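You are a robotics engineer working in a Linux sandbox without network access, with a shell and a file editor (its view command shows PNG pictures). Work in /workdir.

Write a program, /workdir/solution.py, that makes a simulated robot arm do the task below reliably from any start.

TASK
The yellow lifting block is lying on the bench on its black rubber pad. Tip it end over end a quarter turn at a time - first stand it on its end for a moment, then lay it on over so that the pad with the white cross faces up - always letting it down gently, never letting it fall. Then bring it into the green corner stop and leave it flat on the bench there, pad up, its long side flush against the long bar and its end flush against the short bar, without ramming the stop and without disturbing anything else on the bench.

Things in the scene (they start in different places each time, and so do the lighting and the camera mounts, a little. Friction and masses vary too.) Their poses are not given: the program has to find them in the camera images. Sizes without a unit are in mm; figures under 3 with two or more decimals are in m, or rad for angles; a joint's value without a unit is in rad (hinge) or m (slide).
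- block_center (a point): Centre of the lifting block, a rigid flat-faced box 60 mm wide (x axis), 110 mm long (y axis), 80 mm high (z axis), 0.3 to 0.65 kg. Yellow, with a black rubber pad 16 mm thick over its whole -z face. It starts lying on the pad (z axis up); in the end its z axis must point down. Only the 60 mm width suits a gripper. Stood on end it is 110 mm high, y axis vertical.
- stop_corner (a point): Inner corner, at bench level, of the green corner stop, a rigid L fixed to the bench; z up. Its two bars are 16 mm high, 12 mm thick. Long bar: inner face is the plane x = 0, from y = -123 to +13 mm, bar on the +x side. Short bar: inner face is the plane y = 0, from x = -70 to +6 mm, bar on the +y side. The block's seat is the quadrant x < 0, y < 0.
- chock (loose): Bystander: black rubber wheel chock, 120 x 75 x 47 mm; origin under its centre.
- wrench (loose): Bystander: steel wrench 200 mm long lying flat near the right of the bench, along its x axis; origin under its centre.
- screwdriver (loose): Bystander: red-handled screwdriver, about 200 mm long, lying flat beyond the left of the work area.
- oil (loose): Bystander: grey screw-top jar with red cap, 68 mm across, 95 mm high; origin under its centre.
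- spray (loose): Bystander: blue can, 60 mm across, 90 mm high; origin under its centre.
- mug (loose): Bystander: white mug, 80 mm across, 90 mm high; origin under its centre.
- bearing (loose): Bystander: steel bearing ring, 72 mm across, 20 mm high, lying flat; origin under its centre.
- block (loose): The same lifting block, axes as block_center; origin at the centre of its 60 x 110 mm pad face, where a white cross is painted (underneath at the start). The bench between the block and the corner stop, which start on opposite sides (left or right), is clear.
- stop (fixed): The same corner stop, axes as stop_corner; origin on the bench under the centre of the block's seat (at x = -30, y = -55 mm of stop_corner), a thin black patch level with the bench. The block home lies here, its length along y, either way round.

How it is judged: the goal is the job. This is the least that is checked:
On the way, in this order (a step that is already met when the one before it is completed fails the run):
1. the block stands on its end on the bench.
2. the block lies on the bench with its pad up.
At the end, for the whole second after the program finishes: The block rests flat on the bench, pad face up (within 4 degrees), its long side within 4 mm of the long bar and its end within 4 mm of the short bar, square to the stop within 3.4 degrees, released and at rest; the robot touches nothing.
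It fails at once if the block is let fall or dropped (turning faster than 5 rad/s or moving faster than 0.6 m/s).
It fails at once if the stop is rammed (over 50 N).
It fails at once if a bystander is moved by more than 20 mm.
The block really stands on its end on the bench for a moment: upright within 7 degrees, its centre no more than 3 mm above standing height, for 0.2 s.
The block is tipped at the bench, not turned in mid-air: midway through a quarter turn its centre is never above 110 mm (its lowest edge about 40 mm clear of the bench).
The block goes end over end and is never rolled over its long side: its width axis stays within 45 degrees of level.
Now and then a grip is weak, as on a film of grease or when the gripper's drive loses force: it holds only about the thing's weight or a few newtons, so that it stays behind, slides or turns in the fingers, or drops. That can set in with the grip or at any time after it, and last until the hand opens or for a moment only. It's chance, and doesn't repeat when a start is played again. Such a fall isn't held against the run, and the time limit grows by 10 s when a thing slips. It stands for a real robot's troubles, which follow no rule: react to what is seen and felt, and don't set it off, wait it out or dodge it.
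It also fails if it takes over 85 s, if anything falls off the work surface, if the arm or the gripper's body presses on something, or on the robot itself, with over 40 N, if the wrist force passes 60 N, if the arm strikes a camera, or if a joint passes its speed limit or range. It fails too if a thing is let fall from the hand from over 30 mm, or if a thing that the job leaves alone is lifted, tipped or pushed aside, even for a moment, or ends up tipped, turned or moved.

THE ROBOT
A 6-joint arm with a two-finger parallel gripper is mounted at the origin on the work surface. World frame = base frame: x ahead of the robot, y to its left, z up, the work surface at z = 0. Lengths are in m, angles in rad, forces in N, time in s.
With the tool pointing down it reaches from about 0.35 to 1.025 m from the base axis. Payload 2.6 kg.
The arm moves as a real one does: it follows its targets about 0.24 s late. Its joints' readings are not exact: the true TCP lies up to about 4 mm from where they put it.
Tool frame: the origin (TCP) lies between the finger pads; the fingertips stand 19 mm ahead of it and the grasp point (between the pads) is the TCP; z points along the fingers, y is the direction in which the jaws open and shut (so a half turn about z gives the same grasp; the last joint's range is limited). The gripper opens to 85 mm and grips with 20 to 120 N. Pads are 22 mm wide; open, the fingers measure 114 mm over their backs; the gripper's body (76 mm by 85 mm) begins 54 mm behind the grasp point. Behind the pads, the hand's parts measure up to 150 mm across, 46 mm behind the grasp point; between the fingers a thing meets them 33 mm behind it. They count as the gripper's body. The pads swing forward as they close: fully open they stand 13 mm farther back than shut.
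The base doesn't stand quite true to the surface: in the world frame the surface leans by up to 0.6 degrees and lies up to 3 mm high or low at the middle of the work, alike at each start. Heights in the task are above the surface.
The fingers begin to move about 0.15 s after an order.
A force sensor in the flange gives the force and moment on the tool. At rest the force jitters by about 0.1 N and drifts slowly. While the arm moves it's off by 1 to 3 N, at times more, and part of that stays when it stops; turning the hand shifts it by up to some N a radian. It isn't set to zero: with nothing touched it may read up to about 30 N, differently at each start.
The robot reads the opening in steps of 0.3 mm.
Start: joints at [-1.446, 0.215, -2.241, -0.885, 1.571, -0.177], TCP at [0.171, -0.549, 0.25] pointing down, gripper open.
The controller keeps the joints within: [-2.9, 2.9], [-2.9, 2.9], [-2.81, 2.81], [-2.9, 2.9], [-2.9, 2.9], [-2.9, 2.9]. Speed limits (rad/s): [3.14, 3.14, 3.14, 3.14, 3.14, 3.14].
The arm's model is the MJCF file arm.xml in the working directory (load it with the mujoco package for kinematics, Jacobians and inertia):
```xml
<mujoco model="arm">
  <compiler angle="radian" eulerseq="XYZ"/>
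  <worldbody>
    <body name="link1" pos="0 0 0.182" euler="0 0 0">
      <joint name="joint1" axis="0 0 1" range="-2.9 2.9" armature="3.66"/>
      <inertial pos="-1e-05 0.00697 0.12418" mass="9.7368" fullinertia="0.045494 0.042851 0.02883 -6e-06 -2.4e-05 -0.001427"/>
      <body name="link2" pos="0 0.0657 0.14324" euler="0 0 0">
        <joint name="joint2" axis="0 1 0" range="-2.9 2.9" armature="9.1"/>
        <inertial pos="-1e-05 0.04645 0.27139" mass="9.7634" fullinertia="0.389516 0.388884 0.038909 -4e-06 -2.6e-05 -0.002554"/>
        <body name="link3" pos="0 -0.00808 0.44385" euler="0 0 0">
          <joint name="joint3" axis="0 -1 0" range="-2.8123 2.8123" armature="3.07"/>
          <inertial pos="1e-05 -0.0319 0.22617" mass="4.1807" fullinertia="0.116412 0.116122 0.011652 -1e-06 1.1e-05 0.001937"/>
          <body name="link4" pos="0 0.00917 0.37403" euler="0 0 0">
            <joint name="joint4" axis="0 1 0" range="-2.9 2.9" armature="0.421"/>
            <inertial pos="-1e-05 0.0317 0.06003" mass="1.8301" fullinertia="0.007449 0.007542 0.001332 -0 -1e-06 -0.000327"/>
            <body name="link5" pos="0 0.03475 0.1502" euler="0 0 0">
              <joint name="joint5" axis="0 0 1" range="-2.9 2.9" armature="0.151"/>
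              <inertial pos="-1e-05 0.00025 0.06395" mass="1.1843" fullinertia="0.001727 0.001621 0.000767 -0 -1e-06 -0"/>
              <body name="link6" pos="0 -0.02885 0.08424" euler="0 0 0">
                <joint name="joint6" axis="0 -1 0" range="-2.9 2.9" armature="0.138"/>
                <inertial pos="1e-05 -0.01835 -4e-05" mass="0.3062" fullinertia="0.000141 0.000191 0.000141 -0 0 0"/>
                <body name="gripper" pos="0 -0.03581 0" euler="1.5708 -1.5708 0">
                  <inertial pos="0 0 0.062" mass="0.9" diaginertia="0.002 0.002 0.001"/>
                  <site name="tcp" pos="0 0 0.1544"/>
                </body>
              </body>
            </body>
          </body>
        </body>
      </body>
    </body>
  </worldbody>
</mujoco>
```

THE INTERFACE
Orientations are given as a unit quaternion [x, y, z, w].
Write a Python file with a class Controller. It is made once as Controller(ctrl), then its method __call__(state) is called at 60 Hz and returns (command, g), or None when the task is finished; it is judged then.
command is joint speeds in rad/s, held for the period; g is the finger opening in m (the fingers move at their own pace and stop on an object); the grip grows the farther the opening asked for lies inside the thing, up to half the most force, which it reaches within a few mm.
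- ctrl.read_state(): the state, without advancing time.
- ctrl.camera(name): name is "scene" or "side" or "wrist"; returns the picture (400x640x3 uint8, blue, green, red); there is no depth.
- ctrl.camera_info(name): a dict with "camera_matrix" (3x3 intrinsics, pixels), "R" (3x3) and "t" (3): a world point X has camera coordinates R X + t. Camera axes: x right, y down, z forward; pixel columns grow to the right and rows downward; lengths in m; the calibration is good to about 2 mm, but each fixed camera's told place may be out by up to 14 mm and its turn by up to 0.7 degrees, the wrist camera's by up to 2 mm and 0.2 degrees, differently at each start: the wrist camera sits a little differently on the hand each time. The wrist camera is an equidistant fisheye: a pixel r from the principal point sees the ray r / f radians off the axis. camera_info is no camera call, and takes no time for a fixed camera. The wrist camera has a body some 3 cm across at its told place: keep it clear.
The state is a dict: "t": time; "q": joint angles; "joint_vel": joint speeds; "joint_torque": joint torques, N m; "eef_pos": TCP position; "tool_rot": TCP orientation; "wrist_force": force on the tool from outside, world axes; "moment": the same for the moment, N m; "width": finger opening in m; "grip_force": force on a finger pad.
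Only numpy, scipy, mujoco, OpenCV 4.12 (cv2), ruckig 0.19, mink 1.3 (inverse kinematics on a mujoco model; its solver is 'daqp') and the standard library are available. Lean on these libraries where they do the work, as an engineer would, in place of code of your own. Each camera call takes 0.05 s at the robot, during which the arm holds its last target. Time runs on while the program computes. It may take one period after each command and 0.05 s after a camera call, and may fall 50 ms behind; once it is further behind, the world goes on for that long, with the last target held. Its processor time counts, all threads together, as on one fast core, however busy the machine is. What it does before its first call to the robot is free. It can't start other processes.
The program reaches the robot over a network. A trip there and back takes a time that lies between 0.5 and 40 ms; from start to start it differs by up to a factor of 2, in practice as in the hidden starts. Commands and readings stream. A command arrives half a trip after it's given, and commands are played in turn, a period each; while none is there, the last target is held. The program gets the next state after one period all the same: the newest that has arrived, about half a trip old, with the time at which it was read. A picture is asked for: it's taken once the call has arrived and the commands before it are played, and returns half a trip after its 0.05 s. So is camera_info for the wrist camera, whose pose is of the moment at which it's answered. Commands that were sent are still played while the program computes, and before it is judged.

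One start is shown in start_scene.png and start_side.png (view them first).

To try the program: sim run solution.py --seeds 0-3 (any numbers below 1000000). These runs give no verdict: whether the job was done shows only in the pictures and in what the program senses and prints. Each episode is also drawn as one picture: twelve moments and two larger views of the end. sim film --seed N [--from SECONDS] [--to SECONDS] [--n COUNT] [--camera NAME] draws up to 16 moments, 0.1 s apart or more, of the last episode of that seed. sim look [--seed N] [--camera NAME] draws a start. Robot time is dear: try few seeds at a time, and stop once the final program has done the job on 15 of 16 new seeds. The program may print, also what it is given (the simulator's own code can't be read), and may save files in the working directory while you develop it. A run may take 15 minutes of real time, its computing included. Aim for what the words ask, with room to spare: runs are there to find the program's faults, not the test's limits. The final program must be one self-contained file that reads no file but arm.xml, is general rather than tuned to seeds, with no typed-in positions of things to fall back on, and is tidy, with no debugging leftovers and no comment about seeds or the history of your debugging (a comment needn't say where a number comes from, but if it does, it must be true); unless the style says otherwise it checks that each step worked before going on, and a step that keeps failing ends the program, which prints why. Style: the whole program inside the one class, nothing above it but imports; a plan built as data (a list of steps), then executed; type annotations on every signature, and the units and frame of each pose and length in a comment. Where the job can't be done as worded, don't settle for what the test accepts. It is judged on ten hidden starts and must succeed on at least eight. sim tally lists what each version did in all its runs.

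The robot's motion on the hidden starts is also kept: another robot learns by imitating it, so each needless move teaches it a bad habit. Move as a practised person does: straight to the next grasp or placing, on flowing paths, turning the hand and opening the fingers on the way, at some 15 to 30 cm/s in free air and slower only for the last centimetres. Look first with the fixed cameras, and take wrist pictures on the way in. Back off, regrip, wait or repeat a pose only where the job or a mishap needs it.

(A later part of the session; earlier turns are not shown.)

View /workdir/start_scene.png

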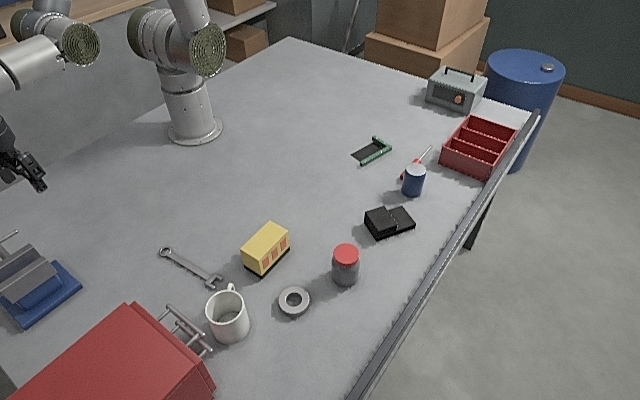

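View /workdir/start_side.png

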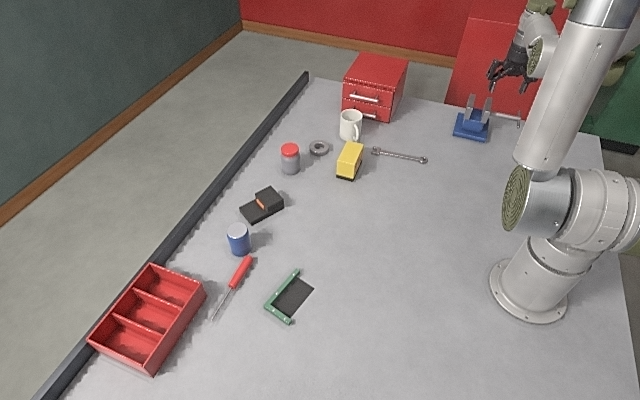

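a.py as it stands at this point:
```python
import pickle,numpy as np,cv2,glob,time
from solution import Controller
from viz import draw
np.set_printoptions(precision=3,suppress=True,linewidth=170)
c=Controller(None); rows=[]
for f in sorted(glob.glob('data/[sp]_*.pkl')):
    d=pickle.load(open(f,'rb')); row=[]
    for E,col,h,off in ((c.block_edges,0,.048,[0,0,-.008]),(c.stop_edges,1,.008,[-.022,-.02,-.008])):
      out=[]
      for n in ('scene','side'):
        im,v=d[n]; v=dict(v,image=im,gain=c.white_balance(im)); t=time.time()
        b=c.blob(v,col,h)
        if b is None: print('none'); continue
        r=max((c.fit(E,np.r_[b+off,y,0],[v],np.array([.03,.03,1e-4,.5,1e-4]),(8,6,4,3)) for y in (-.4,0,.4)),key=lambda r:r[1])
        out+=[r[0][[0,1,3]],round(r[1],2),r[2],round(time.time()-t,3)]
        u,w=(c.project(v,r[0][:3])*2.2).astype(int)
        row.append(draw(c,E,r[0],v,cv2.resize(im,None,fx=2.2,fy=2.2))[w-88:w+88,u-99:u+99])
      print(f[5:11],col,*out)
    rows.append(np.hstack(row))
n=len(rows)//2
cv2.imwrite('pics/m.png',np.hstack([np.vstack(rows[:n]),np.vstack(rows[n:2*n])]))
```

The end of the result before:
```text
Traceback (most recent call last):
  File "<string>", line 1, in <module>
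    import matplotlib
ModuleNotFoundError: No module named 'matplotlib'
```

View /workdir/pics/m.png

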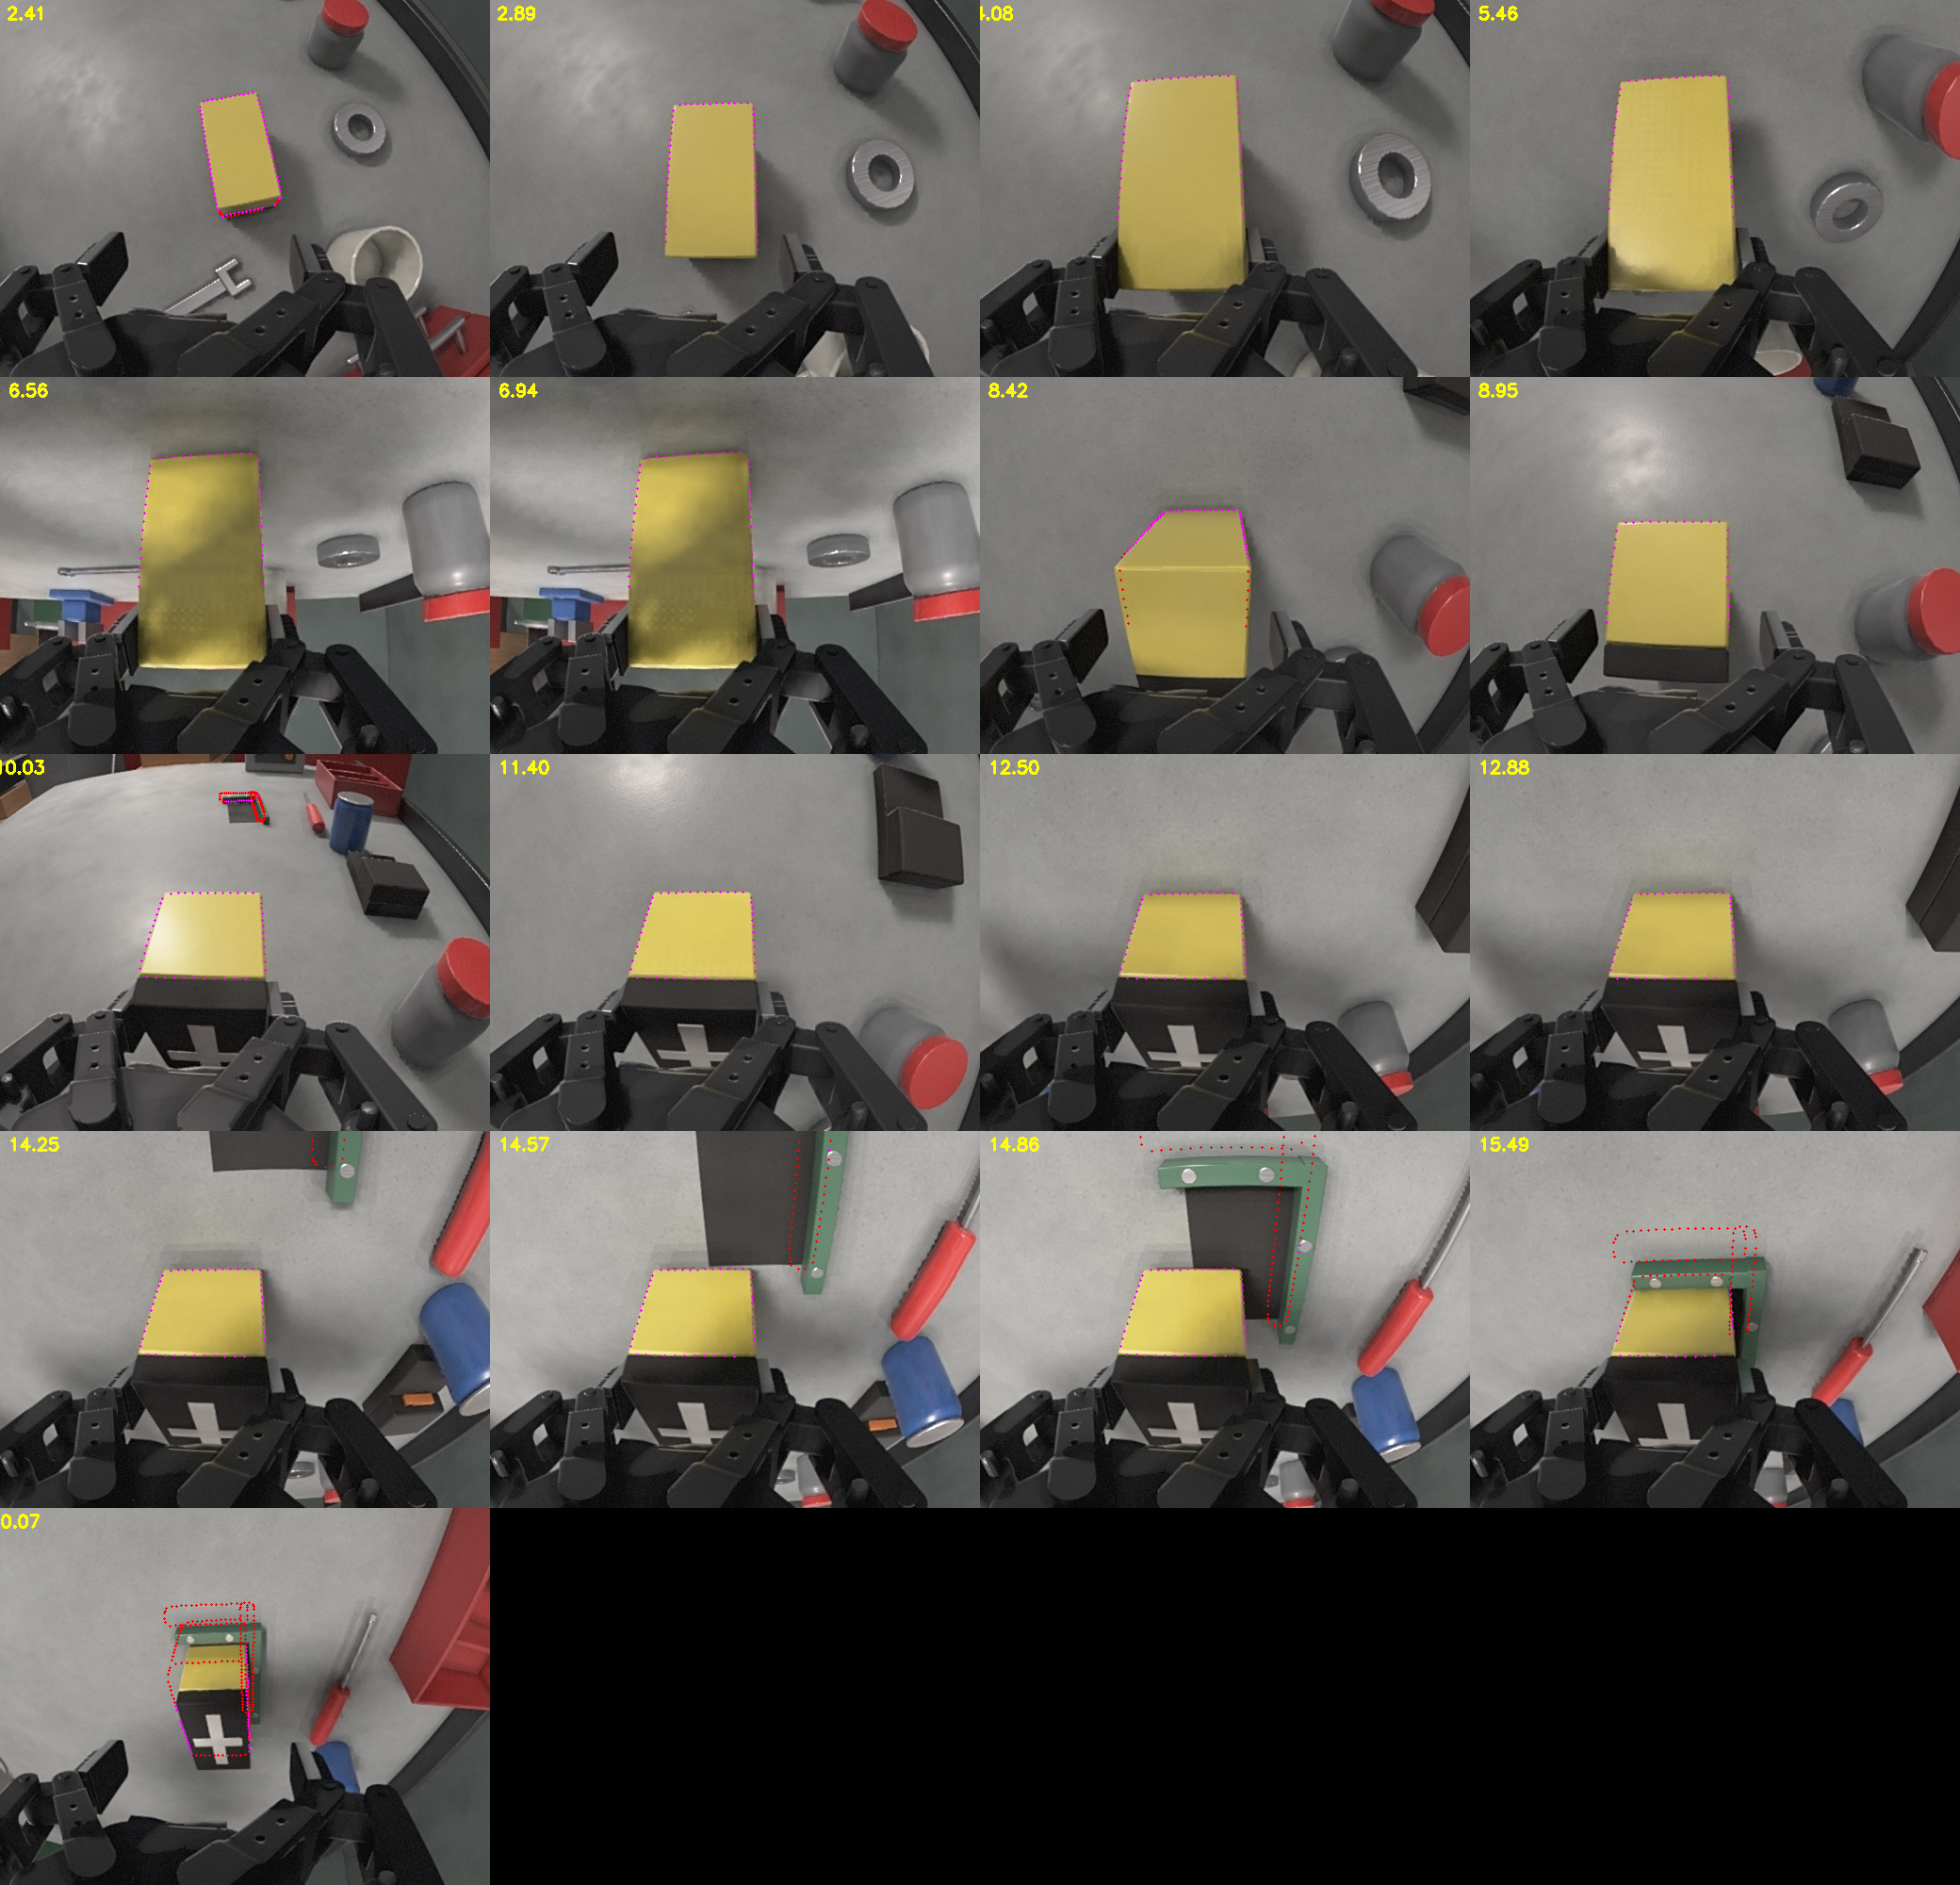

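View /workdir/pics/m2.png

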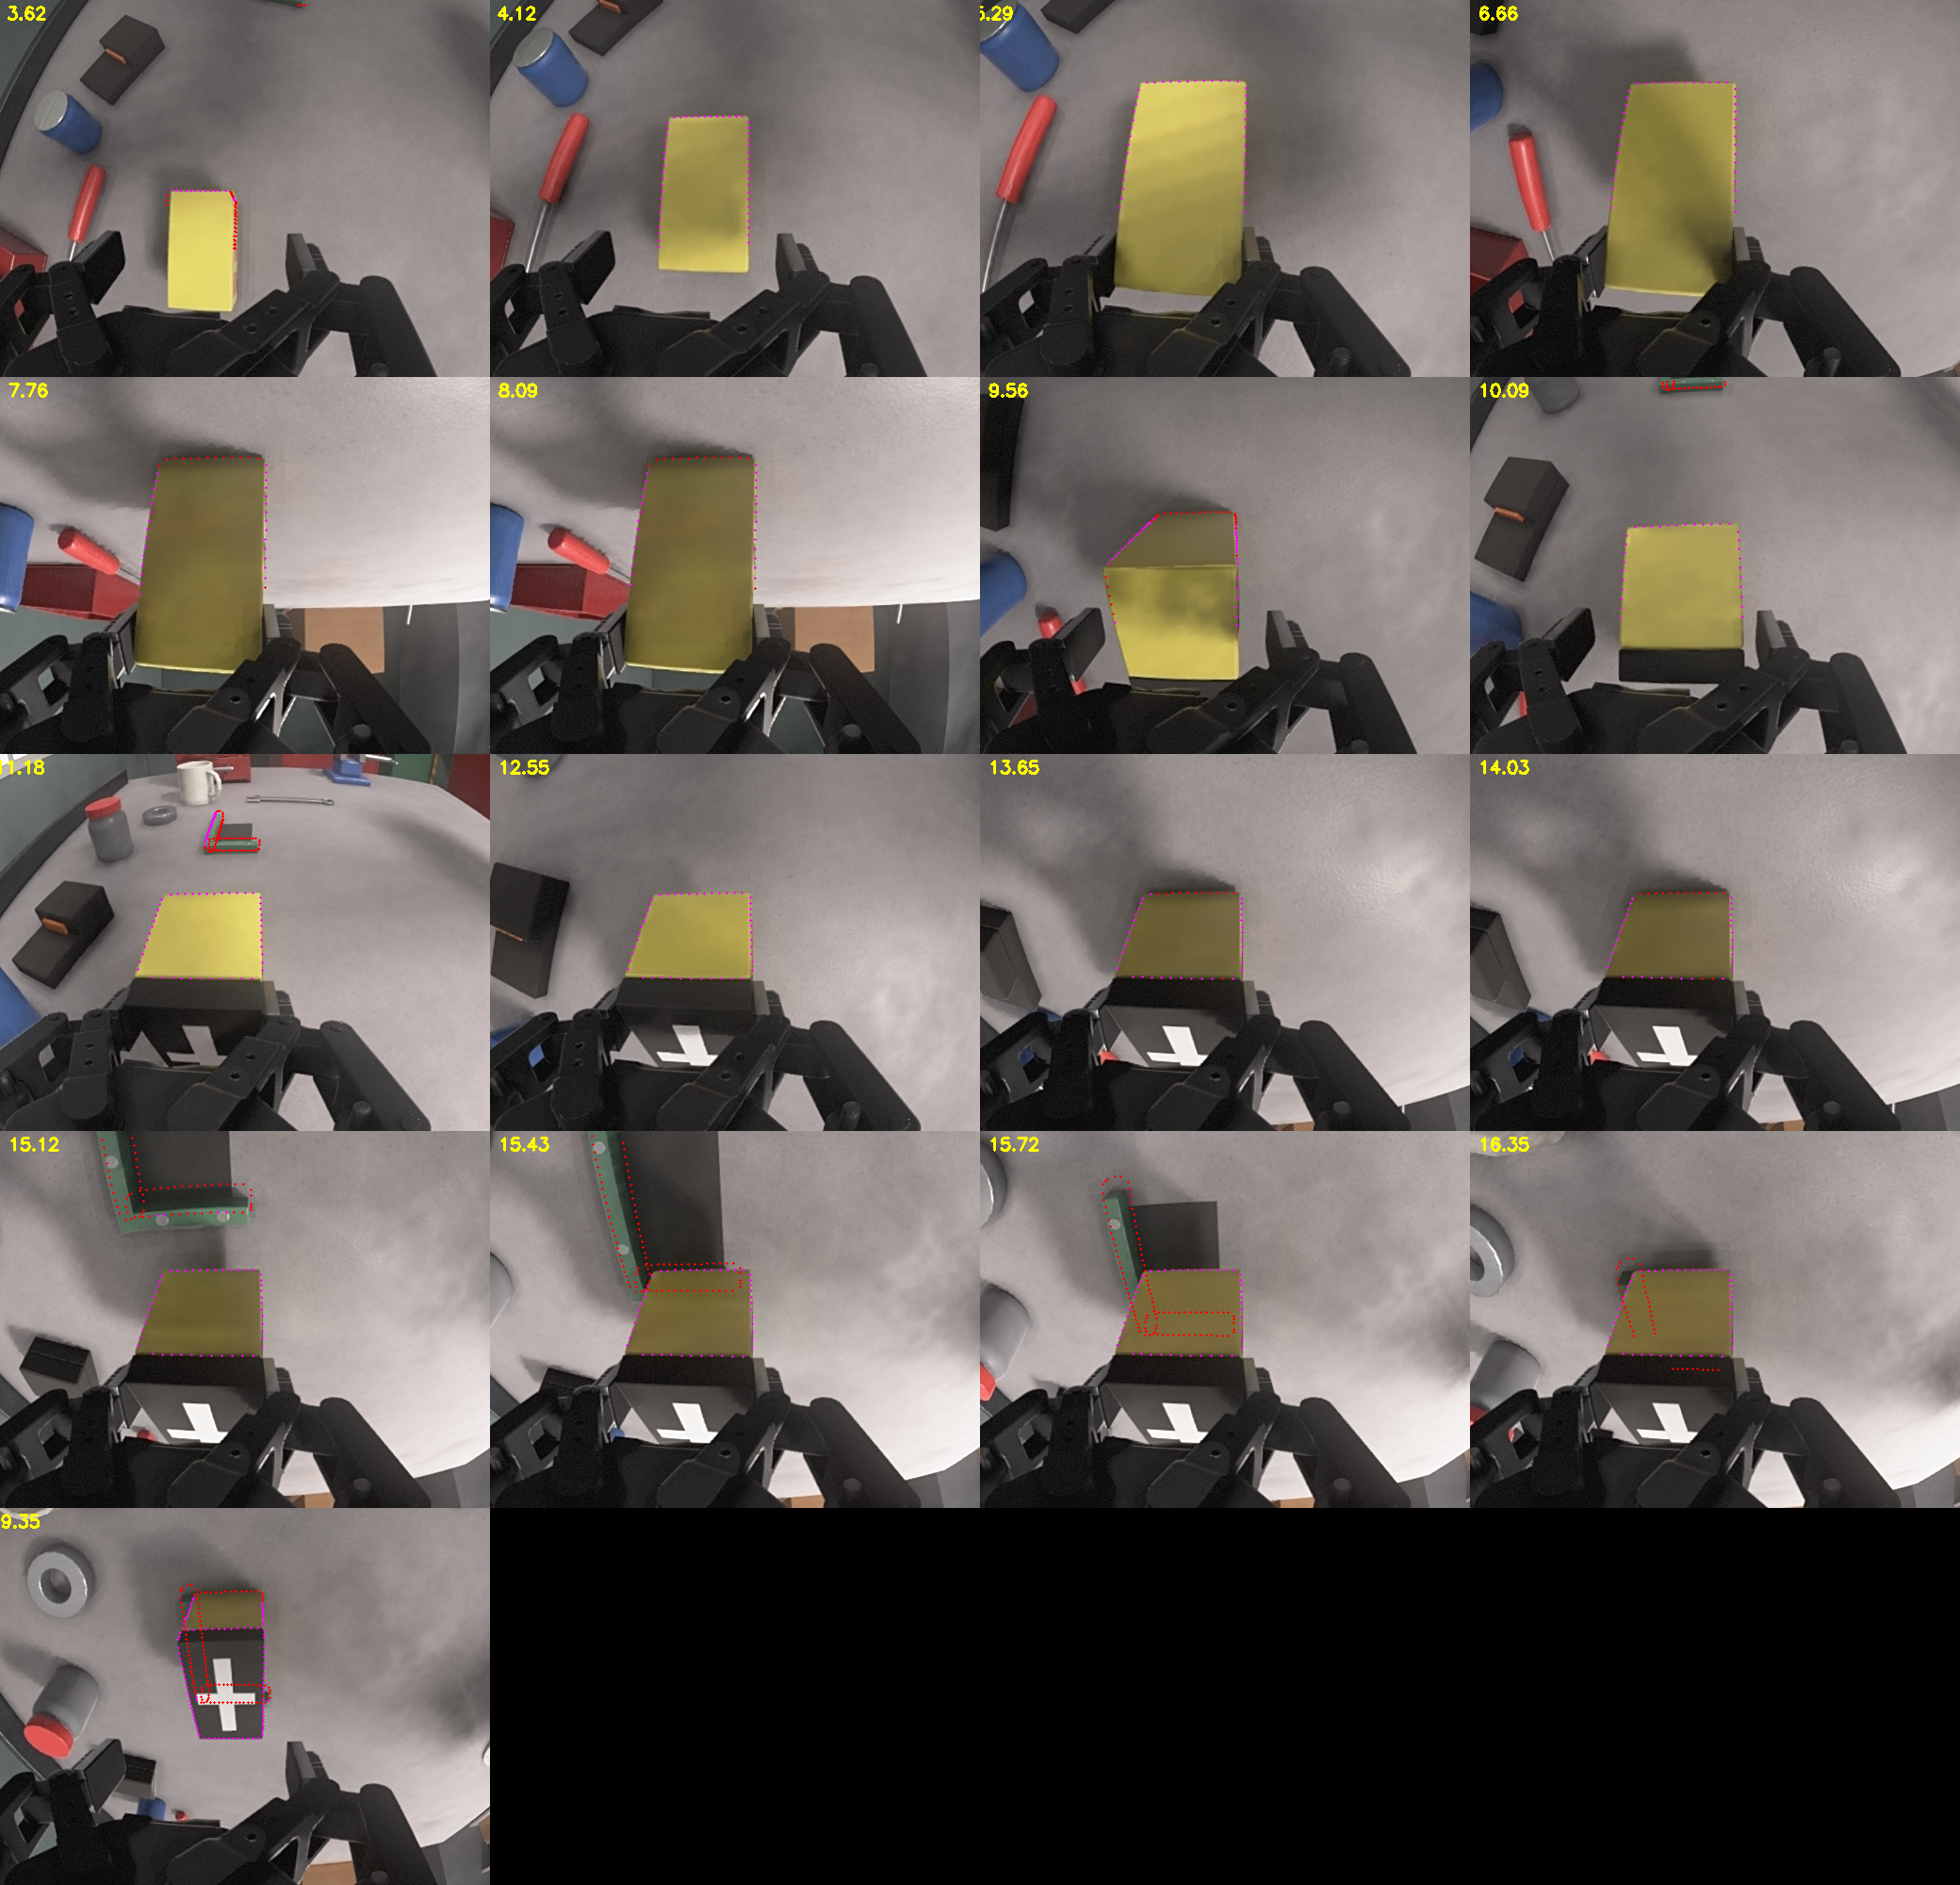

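```bash
cd /workdir; cat > lg.py <<'E'
import pickle,sys,numpy as np,mujoco
np.set_printoptions(precision=2,suppress=True,linewidth=200,floatmode='fixed',sign=' ')
m=mujoco.MjModel.from_xml_path('arm.xml');d=mujoco.MjData(m)
log,notes,way=pickle.load(open(sys.argv[1],'rb'))
for i in range(0,len(log),int(sys.argv[2])):
    s,pose,q,sent,name,r=log[i]
    d.qpos[:]=s['q'];mujoco.mj_forward(m,d)
    print(f"{s['t']:.2f} {name:7}",'sent-q',(sent-s['q'])*1e3,'g',d.qfrc_bias[1:5],'F',s['wrist_force'],'Mx %.2f'%s['moment'][0],'w %.1f g %.0f'%(s['width']*1e3,s['grip_force']))
E
python lg.py data/r_8894.pkl 10
```

```text
0.00 reach   sent-q [ 0.40 -5.58  5.20 -4.18 -1.20  0.53] g [-35.48  21.79  -6.32  -0.00] F [ 2.71  4.90 -8.18] Mx 0.16 w 85.3 g 0
0.27 reach   sent-q [  7.74  -6.30  -1.67 -16.86  -1.13 -19.13] g [-35.49  21.77  -6.32  -0.00] F [ 2.39  4.73 -9.27] Mx 0.17 w 85.0 g 0
0.43 reach   sent-q [ 30.32  -7.15 -27.14 -52.16   2.86 -79.98] g [-35.50  21.78  -6.33  -0.00] F [ 1.63  4.67 -9.41] Mx 0.17 w 85.0 g 0
0.60 reach   sent-q [  52.38   -2.08  -49.68  -90.93   16.22 -152.18] g [-35.07  21.55  -6.36  -0.00] F [ 0.81  4.56 -9.29] Mx 0.18 w 85.0 g 0
0.77 reach   sent-q [  70.85    6.26  -60.83 -121.28   39.95 -224.85] g [-34.45  20.94  -6.39   0.01] F [-1.16  4.69 -8.55] Mx 0.21 w 85.0 g 0
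0.93 reach   sent-q [  75.67   20.17  -51.66 -114.05   65.74 -264.98] g [-33.68  20.17  -6.42   0.04] F [ -1.51   4.61 -10.73] Mx 0.23 w 85.0 g 0
1.10 reach   sent-q [  70.92   25.12  -28.98  -74.25   83.93 -272.62] g [-33.36  19.28  -6.44   0.09] F [ -2.46   4.34 -10.41] Mx 0.22 w 85.0 g 0
1.27 reach   sent-q [  67.46   24.03   -3.08  -20.66   95.41 -276.02] g [-33.49  18.60  -6.45   0.16] F [ -4.21   3.57 -10.46] Mx 0.16 w 85.0 g 0
1.43 reach   sent-q [  67.20   21.46   26.29   40.55   99.12 -279.40] g [-33.93  18.25  -6.45   0.23] F [ -4.76   0.86 -10.57] Mx 0.04 w 85.0 g 0
1.60 reach   sent-q [  69.74   21.27   61.34  107.87   94.37 -282.58] g [-34.63  18.25  -6.43   0.31] F [ -5.80   1.61 -11.03] Mx -0.04 w 85.0 g 0
1.77 reach   sent-q [  74.97   27.90   91.47  160.04   81.33 -284.02] g [-35.84  18.78  -6.40   0.39] F [ -6.45   0.03 -11.89] Mx -0.21 w 85.0 g 0
1.93 reach   sent-q [  81.58   44.48  118.78  193.56   61.36 -280.02] g [-37.61  19.60  -6.34   0.45] F [ -5.54  -2.31 -10.89] Mx -0.35 w 85.0 g 0
2.10 reach   sent-q [  87.50   72.56  133.22  190.63   37.31 -261.41] g [-40.11  20.50  -6.24   0.49] F [ -6.22  -4.12 -11.00] Mx -0.51 w 85.0 g 0
2.27 reach   sent-q [  82.35  105.70  104.43  108.98   15.90 -196.26] g [-43.44  21.15  -6.09   0.51] F [ -5.49  -5.03 -10.75] Mx -0.63 w 85.0 g 0
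2.49 reach   sent-q [ 37.71  87.52  25.83 -25.30   5.45 -58.60] g [-48.20  20.71  -5.88   0.51] F [ -4.18  -5.98 -13.64] Mx -0.76 w 85.0 g 0
2.66 reach   sent-q [ 21.71  92.30  39.18 -48.70   4.95 -14.56] g [-50.49  19.81  -5.80   0.51] F [ -4.07  -5.63 -12.26] Mx -0.76 w 85.0 g 0
2.83 reach   sent-q [ 12.92  54.81  15.64 -46.89   7.27   3.77] g [-52.91  18.97  -5.77   0.51] F [ -3.97  -6.23 -12.26] Mx -0.81 w 85.0 g 0
3.04 reach   sent-q [ 10.71  44.20  -6.18 -54.28   4.26   8.51] g [-54.54  18.30  -5.79   0.51] F [ -3.97  -6.06 -11.91] Mx -0.78 w 85.0 g 0
3.21 reach   sent-q [ 10.96  53.00 -14.77 -66.16   3.78  12.01] g [-55.40  17.71  -5.81   0.52] F [ -3.91  -7.00 -12.01] Mx -0.79 w 85.0 g 0
3.38 reach   sent-q [  6.39  32.30  -8.24 -42.13   2.39   7.80] g [-56.20  16.71  -5.81   0.52] F [ -4.13  -6.81 -12.69] Mx -0.80 w 85.0 g 0
3.54 reach   sent-q [ 1.04  3.89 -1.77 -7.59  0.63  1.75] g [-56.68  16.05  -5.81   0.52] F [ -3.79  -6.23 -12.94] Mx -0.80 w 85.0 g 0
3.71 reach   sent-q [ 0.15 -0.34 -0.79  0.45  0.15  0.29] g [-56.75  15.97  -5.81   0.52] F [ -3.95  -6.62 -12.51] Mx -0.81 w 85.0 g 0
3.88 reach   sent-q [ 0.12 -0.38 -0.33  0.73  0.08  0.09] g [-56.74  15.95  -5.81   0.52] F [ -3.83  -6.68 -12.51] Mx -0.80 w 72.8 g 0
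4.09 tip     sent-q [ 0.69 -0.11 -0.21  1.42 -0.23 -0.07] g [-56.73  15.96  -5.82   0.52] F [-4.53 -7.98 -8.53] Mx -0.75 w 59.2 g 66
4.26 tip     sent-q [ 11.33  -7.14  -9.44 -20.83 -22.72  12.30] g [-56.73  15.96  -5.82   0.52] F [-4.87 -7.93 -9.85] Mx -0.72 w 59.2 g 66
4.42 tip     sent-q [ 42.36 -26.58 -32.60 -75.71 -85.29  43.18] g [-56.63  15.89  -5.85   0.51] F [ -6.11 -12.53  -6.87] Mx -0.81 w 59.2 g 67
4.59 tip     sent-q [  78.98  -35.54  -53.48 -133.17 -158.05   70.74] g [-55.94  15.82  -5.96   0.45] F [ -4.28 -11.37  -9.02] Mx -0.82 w 59.2 g 66
4.76 tip     sent-q [ 102.52  -24.06  -58.65 -156.36 -199.85   76.42] g [-54.81  15.64  -6.12   0.34] F [ -4.27 -11.73  -9.31] Mx -1.01 w 59.2 g 65
4.92 tip     sent-q [ 110.44   -2.49  -53.12 -154.84 -211.63   68.52] g [-53.73  15.20  -6.26   0.18] F [ -4.34 -11.45  -7.83] Mx -1.09 w 59.2 g 65
5.09 tip     sent-q [ 114.83   23.42  -45.19 -155.34 -221.86   60.19] g [-52.97  14.47  -6.36   0.00] F [ -3.66  -9.13 -14.66] Mx -0.50 w 59.2 g 65
5.26 tip     sent-q [ 115.98   54.53  -35.64 -156.91 -230.79   52.29] g [-52.62  13.50  -6.41  -0.18] F [ -3.06  -9.82 -12.53] Mx -0.12 w 59.2 g 65
5.47 tip     sent-q [  91.55   68.77  -18.76 -127.94 -192.14   34.39] g [-53.09  11.63  -6.44  -0.41] F [ -3.17  -8.81 -11.44] Mx 0.38 w 59.2 g 65
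5.64 tip     sent-q [ 100.41  104.52   -7.86 -148.28 -220.64   29.80] g [-53.80  10.15  -6.44  -0.56] F [ -3.52  -9.50 -10.74] Mx 0.56 w 59.2 g 65
5.81 tip     sent-q [ 101.02  140.25    9.55 -163.79 -238.92   19.18] g [-54.95   8.34  -6.42  -0.70] F [ -2.42  -7.97 -10.03] Mx 0.99 w 59.2 g 65
5.97 tip     sent-q [  83.02  154.13   35.35 -154.77 -217.80   -0.99] g [-56.34   6.12  -6.39  -0.85] F [-0.59 -7.58 -4.15] Mx 0.53 w 59.2 g 65
6.14 tip     sent-q [  46.89  114.03   39.76 -106.49 -141.48  -17.30] g [-57.83   4.10  -6.35  -0.96] F [-1.62 -5.16 -0.15] Mx 0.13 w 59.2 g 65
6.31 tip     sent-q [ 13.99  45.45  20.02 -40.35 -55.18 -16.19] g [-58.82   2.79  -6.31  -1.02] F [-1.45 -4.13  1.89] Mx -0.23 w 59.2 g 65
6.47 tip     sent-q [-0.97  5.06  2.89 -2.16 -8.27 -5.89] g [-59.21   2.32  -6.29  -1.04] F [-0.80 -2.87  3.97] Mx -0.18 w 59.2 g 65
6.69 tip     sent-q [-1.45  2.83  1.75  1.25 -4.22 -3.48] g [-59.25   2.27  -6.28  -1.04] F [-0.65 -2.68  2.16] Mx 0.25 w 59.2 g 65
6.86 tip     sent-q [-1.72  7.61  3.68 -1.31 -1.45 -1.63] g [-59.28   2.27  -6.28  -1.04] F [-1.80 -0.58  4.01] Mx 0.18 w 59.2 g 66
7.08 release sent-q [-2.27  1.03  0.28  3.98  3.03 -1.43] g [-59.33   2.22  -6.28  -1.05] F [-4.94  3.79 10.43] Mx -0.38 w 59.2 g 67
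7.24 regrip  sent-q [-2.07 -2.40 -0.56  2.67  2.56  0.03] g [-59.34   2.18  -6.28  -1.05] F [-1.26 -5.26 -3.57] Mx 0.75 w 78.6 g 0
7.41 regrip  sent-q [-13.02 -35.77 -19.15  25.44  50.85   1.09] g [-59.34   2.18  -6.28  -1.05] F [-2.38 -6.27 -2.29] Mx 0.67 w 85.0 g 0
7.58 regrip  sent-q [ -38.94 -101.65  -50.83   68.00  143.96   -3.96] g [-59.10   2.41  -6.30  -1.03] F [-2.03 -5.85 -3.73] Mx 0.70 w 85.0 g 0
7.74 regrip  sent-q [ -74.11 -156.97  -61.10  123.16  247.75  -25.99] g [-58.12   3.22  -6.34  -0.96] F [-2.46 -5.96 -3.99] Mx 0.66 w 85.0 g 0
7.91 regrip  sent-q [-115.34 -189.70  -42.22  196.88  336.84  -59.33] g [-56.40   4.79  -6.39  -0.83] F [-2.25 -6.17 -4.42] Mx 0.54 w 85.0 g 0
8.07 regrip  sent-q [-136.83 -170.94    2.33  262.36  360.66  -88.95] g [-54.07   7.23  -6.43  -0.61] F [-2.03 -6.92 -5.87] Mx 0.31 w 85.0 g 0
8.24 regrip  sent-q [-137.82 -124.16   54.82  314.17  344.30 -113.56] g [-51.80   9.99  -6.44  -0.34] F [-2.65 -8.62 -6.31] Mx 0.02 w 85.0 g 0
8.47 regrip  sent-q [ -97.45  -51.44   86.69  289.91  243.66 -112.96] g [-50.34  13.58  -6.33   0.03] F [-2.41 -9.51 -9.75] Mx -0.36 w 85.0 g 0
8.63 regrip  sent-q [ -98.33   -4.45  154.74  390.16  251.34 -158.48] g [-50.49  15.49  -6.15   0.23] F [ -2.53  -8.76 -11.14] Mx -0.51 w 85.0 g 0
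8.80 regrip  sent-q [ -85.31   46.65  198.85  444.22  217.95 -197.26] g [-52.17  17.41  -5.78   0.42] F [ -1.94  -7.35 -12.97] Mx -0.76 w 85.0 g 0
9.02 regrip  sent-q [ -41.15   69.17  163.23  318.73  115.50 -147.30] g [-55.99  19.29  -4.97   0.55] F [ -2.30  -7.53 -13.66] Mx -1.06 w 85.0 g 0
9.18 regrip  sent-q [ -24.04   63.34  143.96  257.90   69.38 -119.58] g [-58.72  19.87  -4.32   0.56] F [ -2.34  -6.21 -13.62] Mx -1.10 w 85.0 g 0
9.35 regrip  sent-q [-10.14  38.66  74.69 120.84  29.77 -57.72] g [-61.05  20.26  -3.76   0.54] F [ -1.54  -5.32 -14.40] Mx -1.16 w 85.0 g 0
9.52 regrip  sent-q [-1.56  7.61 16.94 21.30  7.45 -9.06] g [-62.33  20.35  -3.45   0.51] F [ -2.32  -5.28 -14.90] Mx -1.20 w 85.0 g 0
9.68 regrip  sent-q [-0.64  1.81  4.07  2.42  1.74 -0.33] g [-62.63  20.42  -3.40   0.51] F [ -2.25  -5.38 -14.33] Mx -1.19 w 85.0 g 0
9.85 regrip  sent-q [-0.43  0.94  1.82  0.93  0.85  0.05] g [-62.69  20.44  -3.40   0.51] F [ -2.17  -5.13 -14.09] Mx -1.19 w 70.5 g 0
10.07 tip     sent-q [ 0.78 -0.22 -0.42 -2.01  1.55  0.89] g [-62.72  20.45  -3.40   0.51] F [-6.66 -5.71 -9.46] Mx -0.45 w 59.2 g 66
10.23 tip     sent-q [  8.26 -23.46 -39.66 -61.66  -9.63  31.61] g [-62.72  20.45  -3.40   0.51] F [-7.50 -5.59 -8.42] Mx -0.27 w 59.2 g 66
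10.40 tip     sent-q [  31.50  -75.23 -126.67 -198.12  -45.22  102.53] g [-62.22  20.35  -3.52   0.52] F [-8.84 -5.22 -5.36] Mx 0.77 w 59.2 g 66
10.57 tip     sent-q [  59.14 -100.87 -189.81 -321.21  -88.10  165.65] g [-59.98  20.13  -3.98   0.56] F [ -5.63  -6.33 -11.02] Mx -0.12 w 59.2 g 65
10.73 tip     sent-q [  80.31  -79.25 -188.46 -356.49 -124.98  182.61] g [-56.46  19.65  -4.66   0.58] F [ -4.34  -7.14 -14.09] Mx -0.87 w 59.2 g 65
10.90 tip     sent-q [  94.12  -41.03 -156.19 -334.53 -149.85  171.15] g [-53.06  18.80  -5.28   0.55] F [ -3.38  -8.74 -14.40] Mx -1.29 w 59.2 g 65
11.07 tip     sent-q [ 106.91   -4.96 -124.22 -304.66 -173.08  157.22] g [-50.58  17.63  -5.74   0.48] F [ -4.32  -9.58 -12.67] Mx -1.21 w 59.2 g 65
11.23 tip     sent-q [ 118.04   29.15  -94.02 -272.81 -196.44  144.80] g [-49.05  16.21  -6.04   0.36] F [ -2.11  -7.64 -17.18] Mx -0.92 w 59.2 g 65
11.45 tip     sent-q [ 102.16   53.00  -52.04 -190.57 -177.96  107.99] g [-48.38  14.17  -6.28   0.17] F [ -1.94  -9.11 -15.80] Mx -0.57 w 59.2 g 65
11.62 tip     sent-q [ 120.75   82.39  -34.43 -179.90 -216.63  114.34] g [-48.72  12.70  -6.36   0.02] F [ -2.45 -10.26 -13.54] Mx -0.33 w 59.2 g 65
11.78 tip     sent-q [ 125.55  102.98  -12.54 -149.76 -238.18  113.44] g [-49.72  11.01  -6.40  -0.15] F [ -1.42  -9.99 -13.02] Mx 0.06 w 59.2 g 65
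11.95 tip     sent-q [ 104.34   98.79    5.79  -96.41 -212.58   95.44] g [-51.23   9.29  -6.42  -0.34] F [-1.78 -8.15 -7.87] Mx 0.21 w 59.2 g 66
12.12 tip     sent-q [  59.89   62.49   10.83  -43.26 -132.47   59.73] g [-52.67   7.82  -6.41  -0.50] F [ 1.54 -6.30 -3.82] Mx -0.04 w 59.2 g 65
12.28 tip     sent-q [ 19.95  20.55   0.93 -15.21 -47.91  23.30] g [-53.67   7.04  -6.41  -0.59] F [-0.04 -4.97 -0.65] Mx -0.23 w 59.2 g 65
12.45 tip     sent-q [ 3.74  2.11 -3.39 -3.49 -8.53  4.71] g [-53.99   6.75  -6.40  -0.63] F [ 1.93 -6.50 -1.33] Mx -0.04 w 59.2 g 65
12.67 tip     sent-q [ 2.13  3.58 -2.45 -4.12 -2.82  1.01] g [-54.01   6.70  -6.40  -0.64] F [ 1.34 -7.58 -4.12] Mx 0.28 w 59.2 g 64
12.83 carry   sent-q [ 1.16  3.59 -1.88 -2.32  0.21  0.48] g [-54.04   6.65  -6.40  -0.64] F [-1.11 -6.45  1.27] Mx 0.00 w 59.2 g 65
13.05 carry   sent-q [  6.05 -14.07  -5.11  16.85   3.54   6.10] g [-54.08   6.58  -6.40  -0.64] F [-5.76 -4.31 10.69] Mx -0.48 w 59.2 g 67
13.22 carry   sent-q [ 40.63 -37.71  -9.30  51.37   4.36  36.39] g [-54.05   6.62  -6.40  -0.64] F [  1.17 -14.75  -1.35] Mx -1.05 w 59.2 g 65
13.38 carry   sent-q [ 75.85 -49.02  -1.80  76.35  -1.44  69.31] g [-53.57   6.90  -6.39  -0.64] F [ -2.05 -10.10 -11.45] Mx 0.72 w 59.2 g 65
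13.55 carry   sent-q [ 92.04 -45.27  11.01  97.85  -1.50  87.47] g [-52.96   7.62  -6.37  -0.64] F [ -1.50  -8.85 -10.28] Mx 0.87 w 58.9 g 65
13.72 carry   sent-q [ 92.01 -39.20  29.44 104.90   0.29  89.39] g [-52.40   8.30  -6.33  -0.64] F [ -2.81  -8.33 -11.57] Mx 0.98 w 58.9 g 65
13.88 carry   sent-q [ 90.16 -32.98  41.22 110.12   4.14  88.29] g [-52.24   9.24  -6.30  -0.64] F [ -2.38  -9.22 -11.17] Mx 0.96 w 58.9 g 65
14.05 carry   sent-q [ 87.89 -26.47  52.72 113.47   6.98  86.42] g [-52.33  10.24  -6.25  -0.64] F [ -2.25  -8.40 -10.77] Mx 0.95 w 58.9 g 65
14.27 carry   sent-q [ 67.25 -15.84  53.35  93.02   7.50  67.14] g [-52.82  11.65  -6.19  -0.63] F [ -2.20  -9.83 -11.21] Mx 0.95 w 58.9 g 65
14.43 carry   sent-q [ 73.79 -10.33  70.11 107.20  10.87  74.42] g [-53.35  12.59  -6.15  -0.62] F [ -1.52 -10.08 -11.85] Mx 0.85 w 58.9 g 65
14.66 carry   sent-q [58.91 -0.61 73.06 94.67  9.88 62.69] g [-54.48  13.97  -6.09  -0.61] F [ -2.22  -7.58 -10.90] Mx 1.10 w 58.9 g 65
14.88 carry   sent-q [ 48.18  14.28  80.27  83.11  10.04  52.07] g [-55.80  15.28  -6.03  -0.60] F [ -1.76  -9.67 -11.88] Mx 0.95 w 58.9 g 65
15.04 carry   sent-q [ 32.90  27.56  79.12  66.97   8.65  37.81] g [-57.07  16.27  -6.00  -0.59] F [ -2.44  -9.43 -10.78] Mx 0.90 w 58.9 g 65
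15.21 carry   sent-q [ 15.03  18.05  46.06  27.57  12.49  18.07] g [-58.50  16.91  -5.96  -0.59] F [ -5.99 -24.07  -4.09] Mx -2.97 w 58.9 g 66
15.38 carry   sent-q [  3.81   4.32  13.95   2.01  12.73   3.88] g [-59.34  17.23  -5.95  -0.59] F [ -6.57 -25.03  -4.16] Mx -3.33 w 58.9 g 67
15.59 carry   sent-q [ 3.06  1.76  8.49 -2.64 12.24  1.79] g [-59.49  17.28  -5.94  -0.59] F [ -6.34 -24.37  -4.51] Mx -3.03 w 58.9 g 67
15.76 carry   sent-q [  4.81   5.03  18.51   4.78  12.77   3.87] g [-59.50  17.29  -5.94  -0.59] F [ -6.52 -24.66  -3.85] Mx -3.20 w 58.9 g 67
15.93 carry   sent-q [  5.35   4.92  19.80   5.16  11.51   3.75] g [-59.68  17.36  -5.94  -0.59] F [ -8.09 -21.52  -5.86] Mx -2.70 w 58.9 g 67
16.09 carry   sent-q [  5.12   4.69  20.03   4.43  12.08   3.71] g [-59.89  17.45  -5.93  -0.59] F [ -7.45 -23.97  -7.68] Mx -2.77 w 58.9 g 66
16.26 carry   sent-q [  5.01   4.46  20.49   4.31  12.51   3.65] g [-60.10  17.54  -5.93  -0.59] F [ -7.82 -24.05  -6.29] Mx -2.90 w 58.9 g 67
16.43 carry   sent-q [  4.99   4.35  20.75   4.15  12.98   3.61] g [-60.30  17.64  -5.93  -0.59] F [ -8.35 -24.37  -5.83] Mx -2.99 w 58.9 g 67
16.59 carry   sent-q [  5.00   4.35  21.02   3.96  13.12   3.59] g [-60.51  17.74  -5.93  -0.59] F [ -8.49 -25.23  -5.97] Mx -3.15 w 58.9 g 67
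16.76 carry   sent-q [  5.04   4.37  21.09   3.95  12.63   3.08] g [-60.72  17.84  -5.92  -0.59] F [ -6.55 -23.98  -9.08] Mx -2.44 w 58.9 g 67
16.93 carry   sent-q [  5.08   4.35  21.06   4.17  11.93   3.24] g [-60.93  17.95  -5.92  -0.59] F [ -8.09 -23.16  -7.59] Mx -2.62 w 58.9 g 67
17.09 carry   sent-q [ 5.55  2.05 15.70 -0.02 12.22  5.41] g [-61.07  18.02  -5.92  -0.59] F [-12.15 -25.73  -2.50] Mx -3.50 w 58.9 g 67
17.26 carry   sent-q [ 5.89  1.63 15.51 -0.01 11.75  5.19] g [-61.16  18.06  -5.91  -0.58] F [ -9.94 -25.20  -5.66] Mx -3.06 w 58.9 g 67
17.43 carry   sent-q [ 6.26  1.33 15.32 -0.15 10.97  4.96] g [-61.25  18.11  -5.91  -0.58] F [-10.01 -24.38  -9.41] Mx -2.69 w 58.9 g 67
17.59 carry   sent-q [ 6.63  0.93 15.47 -0.07 10.78  4.69] g [-61.33  18.14  -5.91  -0.58] F [ -8.76 -23.44 -11.29] Mx -2.36 w 58.9 g 67
17.76 carry   sent-q [ 6.93  0.66 15.74 -0.05 11.38  4.37] g [-61.40  18.18  -5.90  -0.58] F [ -6.55 -23.83 -13.16] Mx -2.17 w 58.9 g 67
17.93 carry   sent-q [ 7.23  0.39 15.87 -0.46 12.41  4.55] g [-61.48  18.22  -5.90  -0.58] F [ -6.46 -25.43 -13.03] Mx -2.58 w 58.9 g 68
18.09 carry   sent-q [ 5.70 -0.21 13.61 -3.38 12.52  2.30] g [-61.55  18.26  -5.89  -0.58] F [ -5.14 -27.08 -12.93] Mx -2.69 w 58.9 g 68
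18.26 carry   sent-q [ 4.68  1.70 11.73 -7.91 12.02  1.00] g [-61.60  18.29  -5.89  -0.58] F [ -6.29 -27.25 -12.21] Mx -2.87 w 58.9 g 68
18.43 release sent-q [ 3.97  2.02 11.14 -8.48 11.44  0.96] g [-61.63  18.29  -5.89  -0.58] F [ -7.90 -25.11  -7.96] Mx -2.91 w 58.9 g 68
18.59 release sent-q [ 2.97  0.46  9.07 -5.55  5.39 -0.13] g [-61.72  18.31  -5.90  -0.57] F [-3.13 -8.30 -6.63] Mx 0.38 w 62.5 g 0
18.76 leave   sent-q [-0.24 -1.50  3.48 -0.09  2.21 -0.56] g [-61.85  18.47  -5.92  -0.57] F [-2.28 -9.17 -6.42] Mx 0.24 w 84.4 g 0
18.93 leave   sent-q [  1.77 -26.21   4.89  30.04   1.70   2.28] g [-61.90  18.53  -5.93  -0.57] F [-1.59 -9.34 -5.93] Mx 0.24 w 85.0 g 0
19.09 leave   sent-q [  6.30 -65.96  13.31  75.74   1.75   6.98] g [-61.68  18.78  -5.92  -0.57] F [-1.95 -9.54 -7.80] Mx 0.28 w 85.0 g 0
19.26 leave   sent-q [  7.62 -71.43  20.41  95.28   2.32   8.42] g [-60.77  19.89  -5.93  -0.57] F [-2.29 -8.83 -6.30] Mx 0.25 w 85.0 g 0
19.43 leave   sent-q [  6.19 -55.52  22.33  82.61   2.08   7.02] g [-59.69  21.11  -5.93  -0.57] F [-1.57 -8.55 -6.29] Mx 0.25 w 85.0 g 0
19.59 leave   sent-q [  2.42 -23.09  11.36  39.81   1.20   3.20] g [-58.80  22.13  -5.93  -0.57] F [-1.64 -8.14 -5.83] Mx 0.26 w 85.0 g 0
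19.76 leave   sent-q [ 0.15 -2.62  1.72  6.75  0.33  0.45] g [-58.40  22.58  -5.92  -0.57] F [-1.67 -8.70 -5.86] Mx 0.24 w 85.0 g 0
19.93 leave   sent-q [ 0.16 -0.89  0.72  0.61  0.10 -0.02] g [-58.36  22.61  -5.91  -0.56] F [-1.48 -8.84 -5.96] Mx 0.26 w 85.0 g 0
```

```bash
cd /workdir; cat > a.py <<'E'
import pickle,sys,numpy as np
from scipy.spatial.transform import Rotation as Ro
np.set_printoptions(precision=3,suppress=True,linewidth=200)
d=pickle.load(open('data/p_0.pkl','rb'))
for s,v in d['log'][::12]: print(round(s['t'],2),s['q'][1:4]*1000,s['joint_torque'])
for f in ('8894','4561'):
    log,notes,way=pickle.load(open(f'data/r_{f}.pkl','rb'))
    print(log[0][0]['q'], log[-1][3]-log[-1][0]['q'])
    for names in (('reach','regrip','leave'),('reach',)):
        S=[l[0] for l in log if l[4] in names and l[0]['width']>.084]
        R=Ro.from_quat([s['tool_rot'] for s in S]).as_matrix(); F=np.array([s['wrist_force'] for s in S])
        A=np.concatenate([R,np.broadcast_to(np.eye(3),R.shape)],2)
        for cols in ([0,1,2,3,4,5],[0,1,2,5],[0,1,2]):
            x=np.linalg.lstsq(A[:,:,cols].reshape(-1,len(cols)),F.ravel(),rcond=None)[0]
            print(f,names,x,(F-A[:,:,cols]@x).std(0))
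E
python a.py
```

```text
0.16 [  220.777 -2246.459  -880.863] [ -0.368 -34.582  21.715  -6.467   0.013  -0.017]
0.36 [  221.018 -2246.686  -880.591] [ -0.387 -34.595  21.741  -6.445  -0.002   0.024]
0.56 [  221.182 -2246.802  -880.53 ] [ 13.252 -56.852  32.381  -9.448   1.413  -0.032]
0.76 [  218.204 -2243.226  -883.008] [  9.893 -56.275  30.488 -10.072   1.437   0.001]
0.96 [  215.823 -2241.749  -884.211] [  9.225 -56.582  31.228 -10.276   1.506   0.006]
1.16 [  214.967 -2241.372  -884.755] [  2.759 -55.904  31.707 -10.256   1.224   0.003]
1.36 [  214.992 -2241.043  -885.077] [  6.875 -56.422  31.421 -10.272   1.383  -0.01 ]
1.56 [  214.988 -2240.9    -885.123] [  7.984 -56.589  31.421 -10.279   1.415  -0.021]
1.76 [  215.027 -2240.914  -885.214] [  8.138 -56.695  31.423 -10.318   1.422   0.003]
[-1.446  0.221 -2.246 -0.881  1.571 -0.178] [ 0.    -0.001  0.     0.     0.    -0.   ]
8894 ('reach', 'regrip', 'leave') [-6.487 -3.252  0.566  0.671 -2.184 -8.621] [0.459 0.53  0.528]
8894 ('reach', 'regrip', 'leave') [-7.341 -2.369  0.794 -8.387] [0.858 0.729 0.738]
8894 ('reach', 'regrip', 'leave') [-7.85  -2.475  7.92 ] [0.997 3.6   1.498]
8894 ('reach',) [ -5.84   -2.908  -1.7     0.569  -1.56  -10.91 ] [0.527 0.466 0.504]
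8894 ('reach',) [ -4.004  -1.9    -7.547 -16.927] [0.636 0.575 0.512]
8894 ('reach',) [-8.965 -2.109  8.274] [1.616 1.36  0.525]
[-1.446  0.221 -2.246 -0.881  1.571 -0.177] [-0.    -0.001  0.001  0.    -0.    -0.   ]
4561 ('reach', 'regrip', 'leave') [ 4.958 -1.94  -3.993 -2.767 -0.472 -6.761] [0.474 0.476 0.543]
4561 ('reach', 'regrip', 'leave') [ 5.001  0.823 -4.402 -7.086] [0.495 0.617 0.543]
4561 ('reach', 'regrip', 'leave') [4.364 0.909 1.739] [0.549 2.925 1.085]
4561 ('reach',) [  4.883 -15.629  -4.724 -15.879  -4.709  -7.611] [0.5   0.469 0.568]
4561 ('reach',) [ 4.691  0.939 -4.318 -6.969] [0.499 0.473 0.588]
4561 ('reach',) [2.752 1.026 2.241] [0.498 1.386 0.605]
```

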